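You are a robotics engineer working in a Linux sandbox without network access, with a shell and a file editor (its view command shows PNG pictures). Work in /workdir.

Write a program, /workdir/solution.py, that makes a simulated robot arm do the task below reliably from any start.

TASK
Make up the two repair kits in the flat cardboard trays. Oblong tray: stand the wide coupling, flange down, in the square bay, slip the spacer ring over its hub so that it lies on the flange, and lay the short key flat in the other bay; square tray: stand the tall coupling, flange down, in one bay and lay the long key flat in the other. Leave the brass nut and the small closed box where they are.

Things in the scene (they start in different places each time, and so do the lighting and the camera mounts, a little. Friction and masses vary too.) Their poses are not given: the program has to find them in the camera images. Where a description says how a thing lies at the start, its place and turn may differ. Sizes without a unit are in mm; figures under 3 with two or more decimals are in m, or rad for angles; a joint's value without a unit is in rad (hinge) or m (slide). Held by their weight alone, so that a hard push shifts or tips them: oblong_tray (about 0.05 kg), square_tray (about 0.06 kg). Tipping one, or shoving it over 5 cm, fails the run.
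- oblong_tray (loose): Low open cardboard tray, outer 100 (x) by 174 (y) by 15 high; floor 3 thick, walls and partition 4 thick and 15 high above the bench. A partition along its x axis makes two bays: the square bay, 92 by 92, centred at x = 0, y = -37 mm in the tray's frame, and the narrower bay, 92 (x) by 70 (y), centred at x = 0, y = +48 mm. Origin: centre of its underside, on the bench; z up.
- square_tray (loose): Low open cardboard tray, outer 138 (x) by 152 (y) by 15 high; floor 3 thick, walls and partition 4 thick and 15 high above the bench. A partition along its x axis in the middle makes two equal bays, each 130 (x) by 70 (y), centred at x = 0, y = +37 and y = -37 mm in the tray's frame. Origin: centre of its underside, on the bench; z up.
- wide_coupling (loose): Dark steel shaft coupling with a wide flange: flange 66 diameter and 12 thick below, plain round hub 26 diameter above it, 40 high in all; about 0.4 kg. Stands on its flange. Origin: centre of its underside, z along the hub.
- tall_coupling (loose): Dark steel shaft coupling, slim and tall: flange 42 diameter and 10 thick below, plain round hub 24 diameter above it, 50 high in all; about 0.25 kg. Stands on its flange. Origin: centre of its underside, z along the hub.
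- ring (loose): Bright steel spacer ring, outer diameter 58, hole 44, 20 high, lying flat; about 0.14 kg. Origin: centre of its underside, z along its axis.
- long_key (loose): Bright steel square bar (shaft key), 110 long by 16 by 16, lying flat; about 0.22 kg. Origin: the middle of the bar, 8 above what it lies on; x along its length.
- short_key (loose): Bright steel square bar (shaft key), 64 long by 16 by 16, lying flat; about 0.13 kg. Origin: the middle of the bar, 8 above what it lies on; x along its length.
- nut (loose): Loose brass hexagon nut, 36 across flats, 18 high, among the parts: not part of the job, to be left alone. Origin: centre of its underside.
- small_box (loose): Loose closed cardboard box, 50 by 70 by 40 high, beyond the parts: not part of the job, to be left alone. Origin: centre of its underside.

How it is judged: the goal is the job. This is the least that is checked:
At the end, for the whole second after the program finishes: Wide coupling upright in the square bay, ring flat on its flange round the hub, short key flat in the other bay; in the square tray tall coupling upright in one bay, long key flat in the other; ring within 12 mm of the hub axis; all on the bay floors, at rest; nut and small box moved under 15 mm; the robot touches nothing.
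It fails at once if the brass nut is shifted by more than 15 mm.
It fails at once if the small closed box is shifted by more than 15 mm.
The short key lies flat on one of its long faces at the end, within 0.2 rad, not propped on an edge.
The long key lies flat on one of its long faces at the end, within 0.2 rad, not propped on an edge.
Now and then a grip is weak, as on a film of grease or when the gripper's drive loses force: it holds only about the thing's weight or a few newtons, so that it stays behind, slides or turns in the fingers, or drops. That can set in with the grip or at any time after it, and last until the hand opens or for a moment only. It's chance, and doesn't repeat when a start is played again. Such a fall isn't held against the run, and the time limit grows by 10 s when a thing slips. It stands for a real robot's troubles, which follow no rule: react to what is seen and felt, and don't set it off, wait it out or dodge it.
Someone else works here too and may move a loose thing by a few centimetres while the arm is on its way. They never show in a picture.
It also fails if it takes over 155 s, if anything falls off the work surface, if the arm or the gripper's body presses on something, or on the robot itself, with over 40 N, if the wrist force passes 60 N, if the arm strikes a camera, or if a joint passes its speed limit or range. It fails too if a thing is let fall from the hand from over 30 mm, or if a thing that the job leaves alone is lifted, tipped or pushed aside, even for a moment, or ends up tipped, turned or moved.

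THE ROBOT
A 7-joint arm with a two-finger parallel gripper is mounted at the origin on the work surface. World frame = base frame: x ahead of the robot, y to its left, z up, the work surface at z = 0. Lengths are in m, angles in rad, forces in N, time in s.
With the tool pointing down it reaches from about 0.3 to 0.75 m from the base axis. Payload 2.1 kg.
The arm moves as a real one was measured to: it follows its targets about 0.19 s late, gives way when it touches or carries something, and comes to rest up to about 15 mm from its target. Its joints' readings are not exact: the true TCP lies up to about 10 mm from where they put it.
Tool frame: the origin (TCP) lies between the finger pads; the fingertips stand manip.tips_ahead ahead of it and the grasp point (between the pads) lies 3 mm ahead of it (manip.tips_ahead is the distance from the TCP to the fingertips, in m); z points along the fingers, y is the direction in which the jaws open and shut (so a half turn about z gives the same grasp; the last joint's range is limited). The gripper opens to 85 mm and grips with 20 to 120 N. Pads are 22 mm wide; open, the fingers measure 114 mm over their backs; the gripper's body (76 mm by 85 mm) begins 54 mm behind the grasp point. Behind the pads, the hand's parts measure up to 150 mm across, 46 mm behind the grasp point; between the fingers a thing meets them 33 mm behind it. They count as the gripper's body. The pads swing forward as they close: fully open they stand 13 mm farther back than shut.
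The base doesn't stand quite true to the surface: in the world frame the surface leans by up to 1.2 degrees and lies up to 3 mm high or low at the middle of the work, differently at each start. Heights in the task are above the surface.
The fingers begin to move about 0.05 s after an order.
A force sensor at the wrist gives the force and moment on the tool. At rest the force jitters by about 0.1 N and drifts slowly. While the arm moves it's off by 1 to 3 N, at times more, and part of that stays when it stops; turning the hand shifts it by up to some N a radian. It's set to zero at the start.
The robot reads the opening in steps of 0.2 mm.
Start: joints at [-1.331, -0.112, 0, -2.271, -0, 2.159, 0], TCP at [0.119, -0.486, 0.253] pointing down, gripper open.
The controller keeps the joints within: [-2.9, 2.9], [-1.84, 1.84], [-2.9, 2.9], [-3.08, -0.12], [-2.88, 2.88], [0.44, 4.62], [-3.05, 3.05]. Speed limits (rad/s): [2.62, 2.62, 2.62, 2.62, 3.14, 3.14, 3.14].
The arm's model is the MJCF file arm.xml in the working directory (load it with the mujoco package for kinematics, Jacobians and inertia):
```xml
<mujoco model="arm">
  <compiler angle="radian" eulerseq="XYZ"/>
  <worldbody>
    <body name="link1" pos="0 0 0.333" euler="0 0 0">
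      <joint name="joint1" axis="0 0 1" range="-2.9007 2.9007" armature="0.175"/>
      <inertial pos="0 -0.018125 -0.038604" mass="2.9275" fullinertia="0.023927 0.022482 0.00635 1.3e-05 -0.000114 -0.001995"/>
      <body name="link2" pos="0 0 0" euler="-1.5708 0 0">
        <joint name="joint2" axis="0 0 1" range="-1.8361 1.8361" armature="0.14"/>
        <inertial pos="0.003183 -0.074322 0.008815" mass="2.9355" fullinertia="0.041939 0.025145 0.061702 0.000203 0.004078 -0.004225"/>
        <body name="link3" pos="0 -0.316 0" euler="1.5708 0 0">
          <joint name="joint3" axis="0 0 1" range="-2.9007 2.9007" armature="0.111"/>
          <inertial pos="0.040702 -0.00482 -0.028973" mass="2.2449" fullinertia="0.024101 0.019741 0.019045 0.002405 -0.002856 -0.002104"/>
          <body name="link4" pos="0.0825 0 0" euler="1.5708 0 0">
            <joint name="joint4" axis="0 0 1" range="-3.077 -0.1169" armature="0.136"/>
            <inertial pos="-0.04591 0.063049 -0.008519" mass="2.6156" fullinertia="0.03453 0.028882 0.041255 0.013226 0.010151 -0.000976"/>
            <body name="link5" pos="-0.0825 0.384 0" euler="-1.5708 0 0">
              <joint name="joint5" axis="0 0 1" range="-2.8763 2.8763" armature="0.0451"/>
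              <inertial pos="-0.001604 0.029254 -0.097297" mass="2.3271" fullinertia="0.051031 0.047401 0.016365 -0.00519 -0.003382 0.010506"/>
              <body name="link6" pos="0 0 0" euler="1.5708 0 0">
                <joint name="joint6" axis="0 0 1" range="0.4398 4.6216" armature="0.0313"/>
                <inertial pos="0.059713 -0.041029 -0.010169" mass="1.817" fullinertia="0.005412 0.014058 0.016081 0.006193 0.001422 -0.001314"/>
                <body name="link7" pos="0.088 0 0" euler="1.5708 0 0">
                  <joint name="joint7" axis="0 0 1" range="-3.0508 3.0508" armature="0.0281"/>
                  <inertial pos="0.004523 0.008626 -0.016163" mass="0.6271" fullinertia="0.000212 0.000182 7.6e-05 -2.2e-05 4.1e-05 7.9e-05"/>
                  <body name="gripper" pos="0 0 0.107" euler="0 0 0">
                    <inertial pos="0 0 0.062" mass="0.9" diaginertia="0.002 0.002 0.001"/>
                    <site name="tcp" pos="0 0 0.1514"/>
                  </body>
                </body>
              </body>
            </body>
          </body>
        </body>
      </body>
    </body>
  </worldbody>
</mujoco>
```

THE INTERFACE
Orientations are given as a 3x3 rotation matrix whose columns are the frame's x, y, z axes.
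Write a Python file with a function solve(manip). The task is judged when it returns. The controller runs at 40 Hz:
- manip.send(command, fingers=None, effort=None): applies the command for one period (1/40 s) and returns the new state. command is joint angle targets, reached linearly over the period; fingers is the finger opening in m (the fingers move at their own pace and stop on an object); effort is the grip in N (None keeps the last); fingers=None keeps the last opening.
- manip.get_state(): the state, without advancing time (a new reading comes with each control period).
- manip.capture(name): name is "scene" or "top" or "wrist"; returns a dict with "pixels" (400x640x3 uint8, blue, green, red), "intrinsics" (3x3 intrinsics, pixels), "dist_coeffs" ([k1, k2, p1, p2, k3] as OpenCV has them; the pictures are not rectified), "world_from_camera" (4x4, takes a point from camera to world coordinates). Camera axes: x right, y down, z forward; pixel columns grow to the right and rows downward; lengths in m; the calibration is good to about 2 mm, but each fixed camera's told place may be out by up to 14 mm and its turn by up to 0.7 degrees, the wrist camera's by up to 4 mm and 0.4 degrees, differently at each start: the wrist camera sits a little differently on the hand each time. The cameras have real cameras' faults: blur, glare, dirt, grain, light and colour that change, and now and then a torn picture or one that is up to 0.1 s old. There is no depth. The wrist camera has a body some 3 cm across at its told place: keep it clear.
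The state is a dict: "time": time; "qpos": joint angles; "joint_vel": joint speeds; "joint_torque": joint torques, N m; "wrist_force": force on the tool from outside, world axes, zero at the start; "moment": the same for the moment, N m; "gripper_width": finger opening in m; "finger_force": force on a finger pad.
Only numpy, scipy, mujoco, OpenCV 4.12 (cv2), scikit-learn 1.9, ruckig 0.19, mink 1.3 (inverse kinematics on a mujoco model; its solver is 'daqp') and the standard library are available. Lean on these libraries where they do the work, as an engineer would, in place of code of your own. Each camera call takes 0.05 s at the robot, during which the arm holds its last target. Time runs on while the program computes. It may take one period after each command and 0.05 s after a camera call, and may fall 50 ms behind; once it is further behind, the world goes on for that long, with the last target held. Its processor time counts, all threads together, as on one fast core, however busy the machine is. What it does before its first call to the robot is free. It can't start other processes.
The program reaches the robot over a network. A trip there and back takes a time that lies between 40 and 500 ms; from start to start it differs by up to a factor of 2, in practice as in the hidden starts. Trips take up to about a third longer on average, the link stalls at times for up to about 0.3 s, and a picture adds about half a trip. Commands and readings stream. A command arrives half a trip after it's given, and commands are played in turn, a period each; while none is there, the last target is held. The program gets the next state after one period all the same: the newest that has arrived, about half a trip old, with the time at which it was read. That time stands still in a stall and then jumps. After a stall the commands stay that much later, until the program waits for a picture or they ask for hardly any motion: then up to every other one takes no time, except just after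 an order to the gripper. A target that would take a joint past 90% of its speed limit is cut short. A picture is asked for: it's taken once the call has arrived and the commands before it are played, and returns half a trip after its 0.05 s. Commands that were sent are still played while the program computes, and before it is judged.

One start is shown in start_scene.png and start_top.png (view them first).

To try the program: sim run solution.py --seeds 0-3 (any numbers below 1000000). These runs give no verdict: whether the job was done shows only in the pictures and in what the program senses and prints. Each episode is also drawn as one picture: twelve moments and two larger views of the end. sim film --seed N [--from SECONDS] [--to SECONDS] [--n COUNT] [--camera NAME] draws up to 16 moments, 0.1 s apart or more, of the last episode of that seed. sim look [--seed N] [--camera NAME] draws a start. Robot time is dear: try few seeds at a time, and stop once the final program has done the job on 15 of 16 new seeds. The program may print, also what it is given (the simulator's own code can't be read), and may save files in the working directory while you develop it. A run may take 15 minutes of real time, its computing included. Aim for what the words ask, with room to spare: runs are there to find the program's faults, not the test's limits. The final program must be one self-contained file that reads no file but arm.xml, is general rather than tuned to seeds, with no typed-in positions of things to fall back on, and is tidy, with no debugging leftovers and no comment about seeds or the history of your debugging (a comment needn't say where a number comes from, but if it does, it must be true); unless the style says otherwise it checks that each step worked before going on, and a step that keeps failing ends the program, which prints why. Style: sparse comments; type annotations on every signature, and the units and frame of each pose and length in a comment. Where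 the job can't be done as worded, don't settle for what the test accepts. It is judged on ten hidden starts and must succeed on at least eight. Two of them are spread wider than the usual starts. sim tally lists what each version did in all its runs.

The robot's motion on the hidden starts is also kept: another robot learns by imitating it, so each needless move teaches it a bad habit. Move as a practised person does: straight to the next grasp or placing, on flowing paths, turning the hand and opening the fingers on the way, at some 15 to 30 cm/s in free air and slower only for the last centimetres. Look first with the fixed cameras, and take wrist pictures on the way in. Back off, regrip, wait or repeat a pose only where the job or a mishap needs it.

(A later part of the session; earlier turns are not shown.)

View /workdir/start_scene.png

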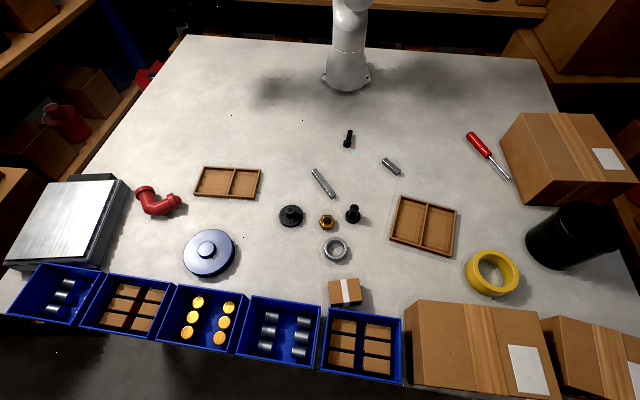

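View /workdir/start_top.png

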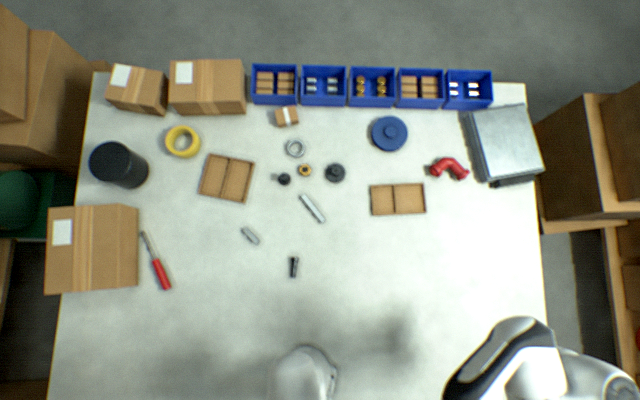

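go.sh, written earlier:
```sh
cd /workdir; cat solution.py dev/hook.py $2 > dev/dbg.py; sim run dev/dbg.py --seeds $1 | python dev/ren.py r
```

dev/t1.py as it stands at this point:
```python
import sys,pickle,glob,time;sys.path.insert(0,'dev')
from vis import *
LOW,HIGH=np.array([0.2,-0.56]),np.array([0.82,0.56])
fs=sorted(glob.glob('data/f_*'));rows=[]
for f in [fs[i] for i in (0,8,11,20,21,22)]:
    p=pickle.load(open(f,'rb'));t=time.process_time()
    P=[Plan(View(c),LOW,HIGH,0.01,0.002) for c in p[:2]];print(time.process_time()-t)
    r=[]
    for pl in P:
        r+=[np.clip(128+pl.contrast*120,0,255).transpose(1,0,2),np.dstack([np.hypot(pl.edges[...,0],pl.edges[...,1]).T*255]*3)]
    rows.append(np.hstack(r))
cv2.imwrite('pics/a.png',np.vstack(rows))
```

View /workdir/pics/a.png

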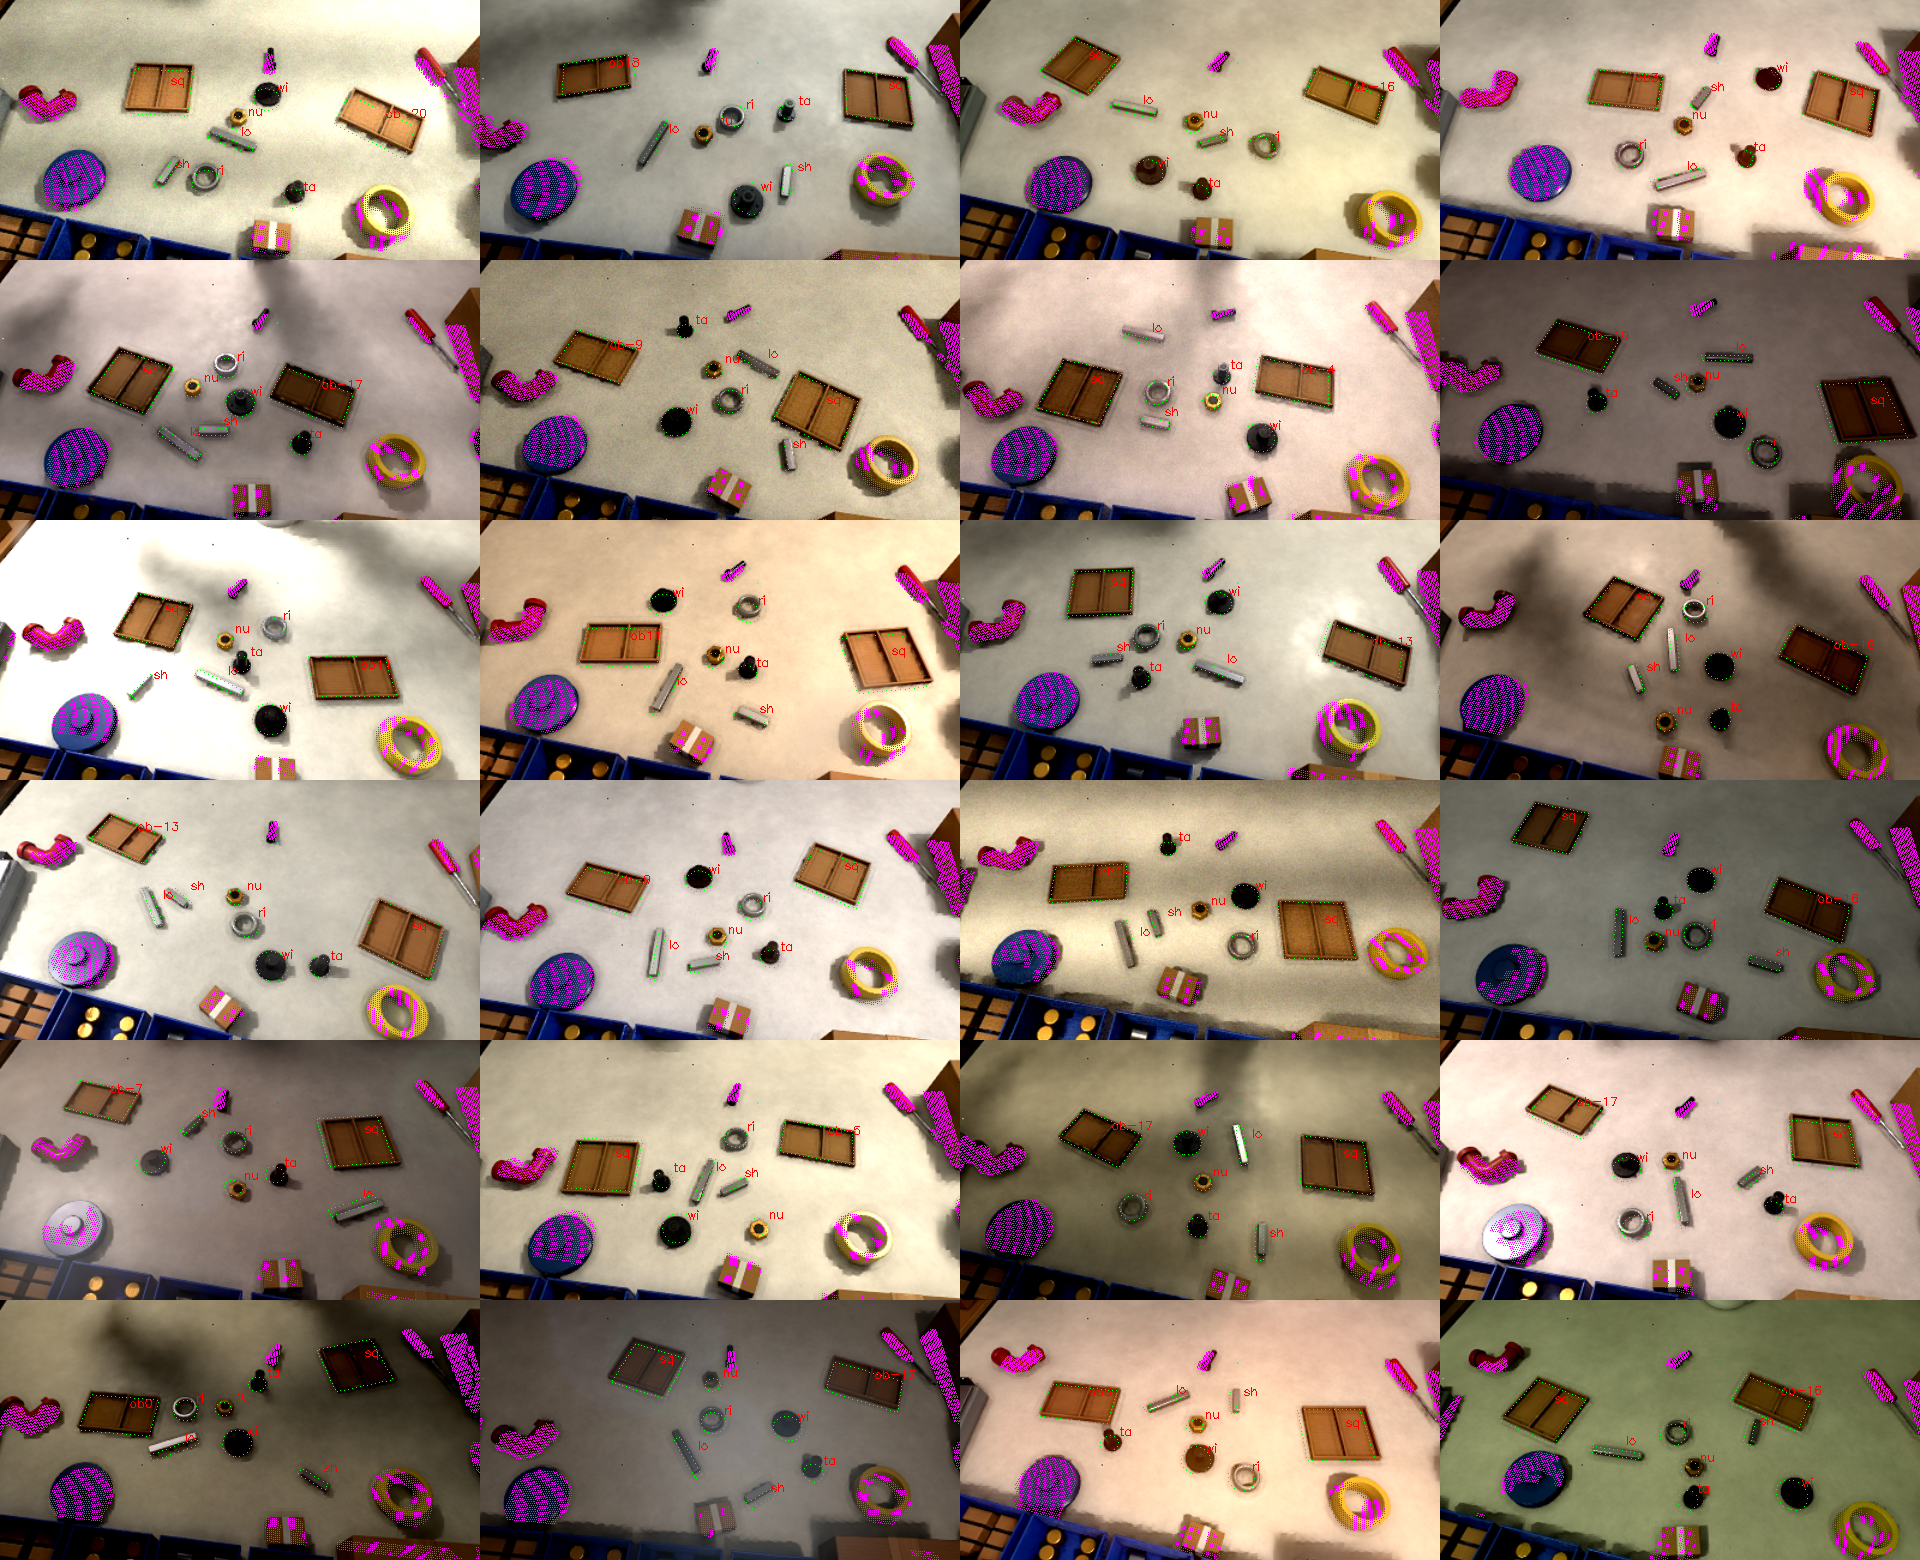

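```bash
cd /workdir; cat > dev/ov.py <<'E'
import sys,pickle,cv2,numpy as np
rows=[]
for sd in sys.argv[1:]:
    log,pics,EV=pickle.load(open(f'data/r_{int(sd):03d}.pkl','rb'))
    for k,c in enumerate(pics):
        ev=[e for e in EV if e['pic']==k]
        if not ev:continue
        im=cv2.undistort(c['pixels'],c['intrinsics'],c['dist_coeffs']);im=np.clip(im*(140/np.median(im)),0,255).astype(np.uint8)
        for n,e in enumerate(ev):
            if 'clear' in e:
                cl=np.unpackbits(e['clear']).reshape(400,640)
                cv2.drawContours(im,cv2.findContours(cl,cv2.RETR_LIST,1)[0],-1,(255,100,0))
                cv2.putText(im,f"{sd} {e['shape']} {e['score']:.2f} {e['found']:.2f}",(120,50+16*n),0,0.5,(0,0,255))
            for a in e['uv']:cv2.circle(im,tuple(np.round(a).astype(int)),1,(0,255,0) if e['kind']=='loc' else(0,255,255),-1)
        rows.append(im[30:380,110:590])
while len(rows)%4:rows.append(rows[0]*0)
cv2.imwrite('pics/a.png',np.vstack([np.hstack(rows[i:i+4]) for i in range(0,len(rows),4)]))
E
bash dev/go.sh 0-1; python dev/ov.py 0 1
```

View /workdir/pics/a.png

```text
seed 0: ran (41.66 s, 0.87 s of it while the program computed)
  peaks (forces smoothed over 0.04 s; joint_speed as a share of its limit): {'wrist_N': 20.1, 'joint_speed': 0.32}
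  printed:
      4.2 wide c 1 s0.88 f0.53 d[12.2 -2.6] z0.4±1.4 gp0.4 4ms
      4.2 nut    1 s0.39 f0.44 d[-10.2   2.0] z1.5±7.5 gp0.5 4ms
      5.5 close w24.5 e[ 1.6 -0.3  0.6 -0.5] F49
          load d[-0.7  1.3 -6.0] f0.54 used[0.0 0.0 0.0]
      7.2 oblong 1 s0.68 f0.53 d[ 3.9 -0.9] z1.8±0.9 gp1.7 32ms
      8.4 open e[ 1.5 -1.3  5.6 -2.4]
     11.0 ring   1 s0.77 f0.49 d[-1.7 -2.0] z2.1±1.3 gp1.7 8ms
     12.2 close w57.0 e[0.5 1.6 3.2 1.0] F53
          load d[-0.4  1.8 -9.4] f0.41 used[0.0 0.0 0.0]
     14.4 oblong 1 s0.70 f0.45 d[6.7 5.8] z-1.5±1.2 gp0.4 28ms
     14.4 wide c 1 s0.79 f0.49 d[-4.2 -8.2] z3.1±2.9 gp0.6 4ms
     16.1 open e[ 2.2 -0.9  5.7 -2.5]
     18.9 short  1 s0.76 f0.70 d[-2.5  4.1] z1.8±2.5 gp1.8 24ms
     20.2 close w14.6 e[-0.2  0.6  2.2  0.5] F53
          load d[0.1 0.9 3.9] f0.69 used[0.0 0.0 0.0]
     22.9 oblong 1 s0.72 f0.49 d[-2.5 -4.8] z-0.4±0.7 gp0.2 28ms
     24.0 open e[ 1.4 -1.7  9.1 -3.1]
     26.2 tall c 1 s0.89 f0.61 d[-0.0 -2.3] z-1.6±2.0 gp0.1 8ms
     27.7 close w22.8 e[ 0.3 -0.8  0.7 -0.7] F49
          load d[0.5 1.3 1.3] f0.51 used[0.0 0.0 0.0]
     30.4 square 1 s0.81 f0.66 d[-2.6 -3.3] z2.1±0.7 gp2.1 28ms
     31.7 open e[0.1 0.9 0.3 0.3]
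     34.1 long k 1 s0.78 f0.71 d[2.2 5.3] z-4.1±2.4 gp0.4 28ms
     34.1 nut    1 s0.79 f0.38 d[ 7.2 -3.4] z-7.5±2.4 gp-0.2 4ms
     35.4 close w14.6 e[ 1.8  0.1  4.4 -0.4] F51
          load d[0.6 0.1 2.4] f0.66 used[0.0 0.0 0.0]
     37.3 square 1 s0.78 f0.60 d[1.4 1.0] z3.7±0.7 gp2.6 28ms
     38.6 open e[ 1.5  0.0  2.8 -0.4]
    Both kits are made up.
seed 1: ran (46.08 s, 0.78 s of it while the program computed)
  peaks (forces smoothed over 0.04 s; joint_speed as a share of its limit): {'wrist_N': 21.51, 'joint_speed': 0.39}
  printed:
      4.7 wide c 1 s0.86 f0.61 d[ 10.7 -14.0] z-4.5±1.3 gp-4.4 8ms
      6.0 close w24.5 e[-0.7 -1.1  1.2  0.0] F51
    Trying again: the wide coupling slipped out.
      8.1 wide c 1 s0.94 f0.64 d[-2.4 -0.7] z-4.7±1.2 gp-4.5 11ms
      9.2 close w24.5 e[-0.8  0.3  1.4 -0.8] F50
          load d[-1.1  2.3 -9.7] f0.60 used[0.0 0.0 0.0]
     11.9 oblong 1 s0.75 f0.61 d[-9.0 -6.7] z2.3±0.8 gp2.1 28ms
     13.2 open e[0.1 1.0 1.5 0.8]
     15.6 ring   1 s0.77 f0.44 d[3.5 4.8] z-0.1±1.4 gp-1.2 8ms
     15.6 nut    1 s0.82 f0.44 d[ 1.0 -1.0] z-4.2±2.8 gp-1.8 8ms
     16.8 close w55.5 e[ 0.9 -4.9  3.3 -5.5] F58
          load d[  0.1   1.4 -10.3] f0.43 used[0.0 0.0 0.0]
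     19.0 oblong 1 s0.84 f0.61 d[-0.1 -0.4] z2.2±0.9 gp2.2 24ms
     19.0 wide c 1 s0.77 f0.63 d[-1.7  0.3] z-1.0±2.5 gp2.0 8ms
     20.3 open e[0.4 1.1 1.3 2.4]
     23.3 short  1 s0.68 f0.71 d[1.0 6.2] z-11.6±2.8 gp-5.7 24ms
     24.6 close w14.6 e[ 2.0 -4.8  5.4 -1.7] F52
          load d[-0.5  1.5 -4.3] f0.74 used[0.0 0.0 0.0]
     27.1 oblong 1 s0.77 f0.60 d[2.4 0.7] z5.3±0.6 gp3.2 28ms
     28.4 open e[-0.3  0.7 -0.4  3.6]
     31.0 tall c 1 s0.87 f0.53 d[-2.3  6.5] z-4.8±2.0 gp-4.2 4ms
     32.2 close w22.8 e[ 0.5 -0.9  0.1  1.5] F49
          load d[0.5 1.6 6.9] f0.58 used[0.0 0.0 0.0]
     33.8 square 1 s0.72 f0.61 d[1.9 6.7] z-2.2±0.6 gp-2.6 28ms
     35.1 open e[ 2.2 -2.0  3.3  0.4]
     38.1 long k 1 s0.70 f0.78 d[-4.4 -4.7] z-4.3±1.9 gp-2.0 24ms
     39.4 close w14.6 e[-0.2 -4.4  2.6 -1.7] F54
          load d[0.1 1.1 1.4] f0.65 used[0.0 0.0 0.0]
     42.1 square 1 s0.78 f0.43 d[-0.4  0.2] z-5.4±0.9 gp-3.8 28ms
     43.2 open e[ 2.2 -1.5  6.6  0.6]
    Both kits are made up.
2 run
```

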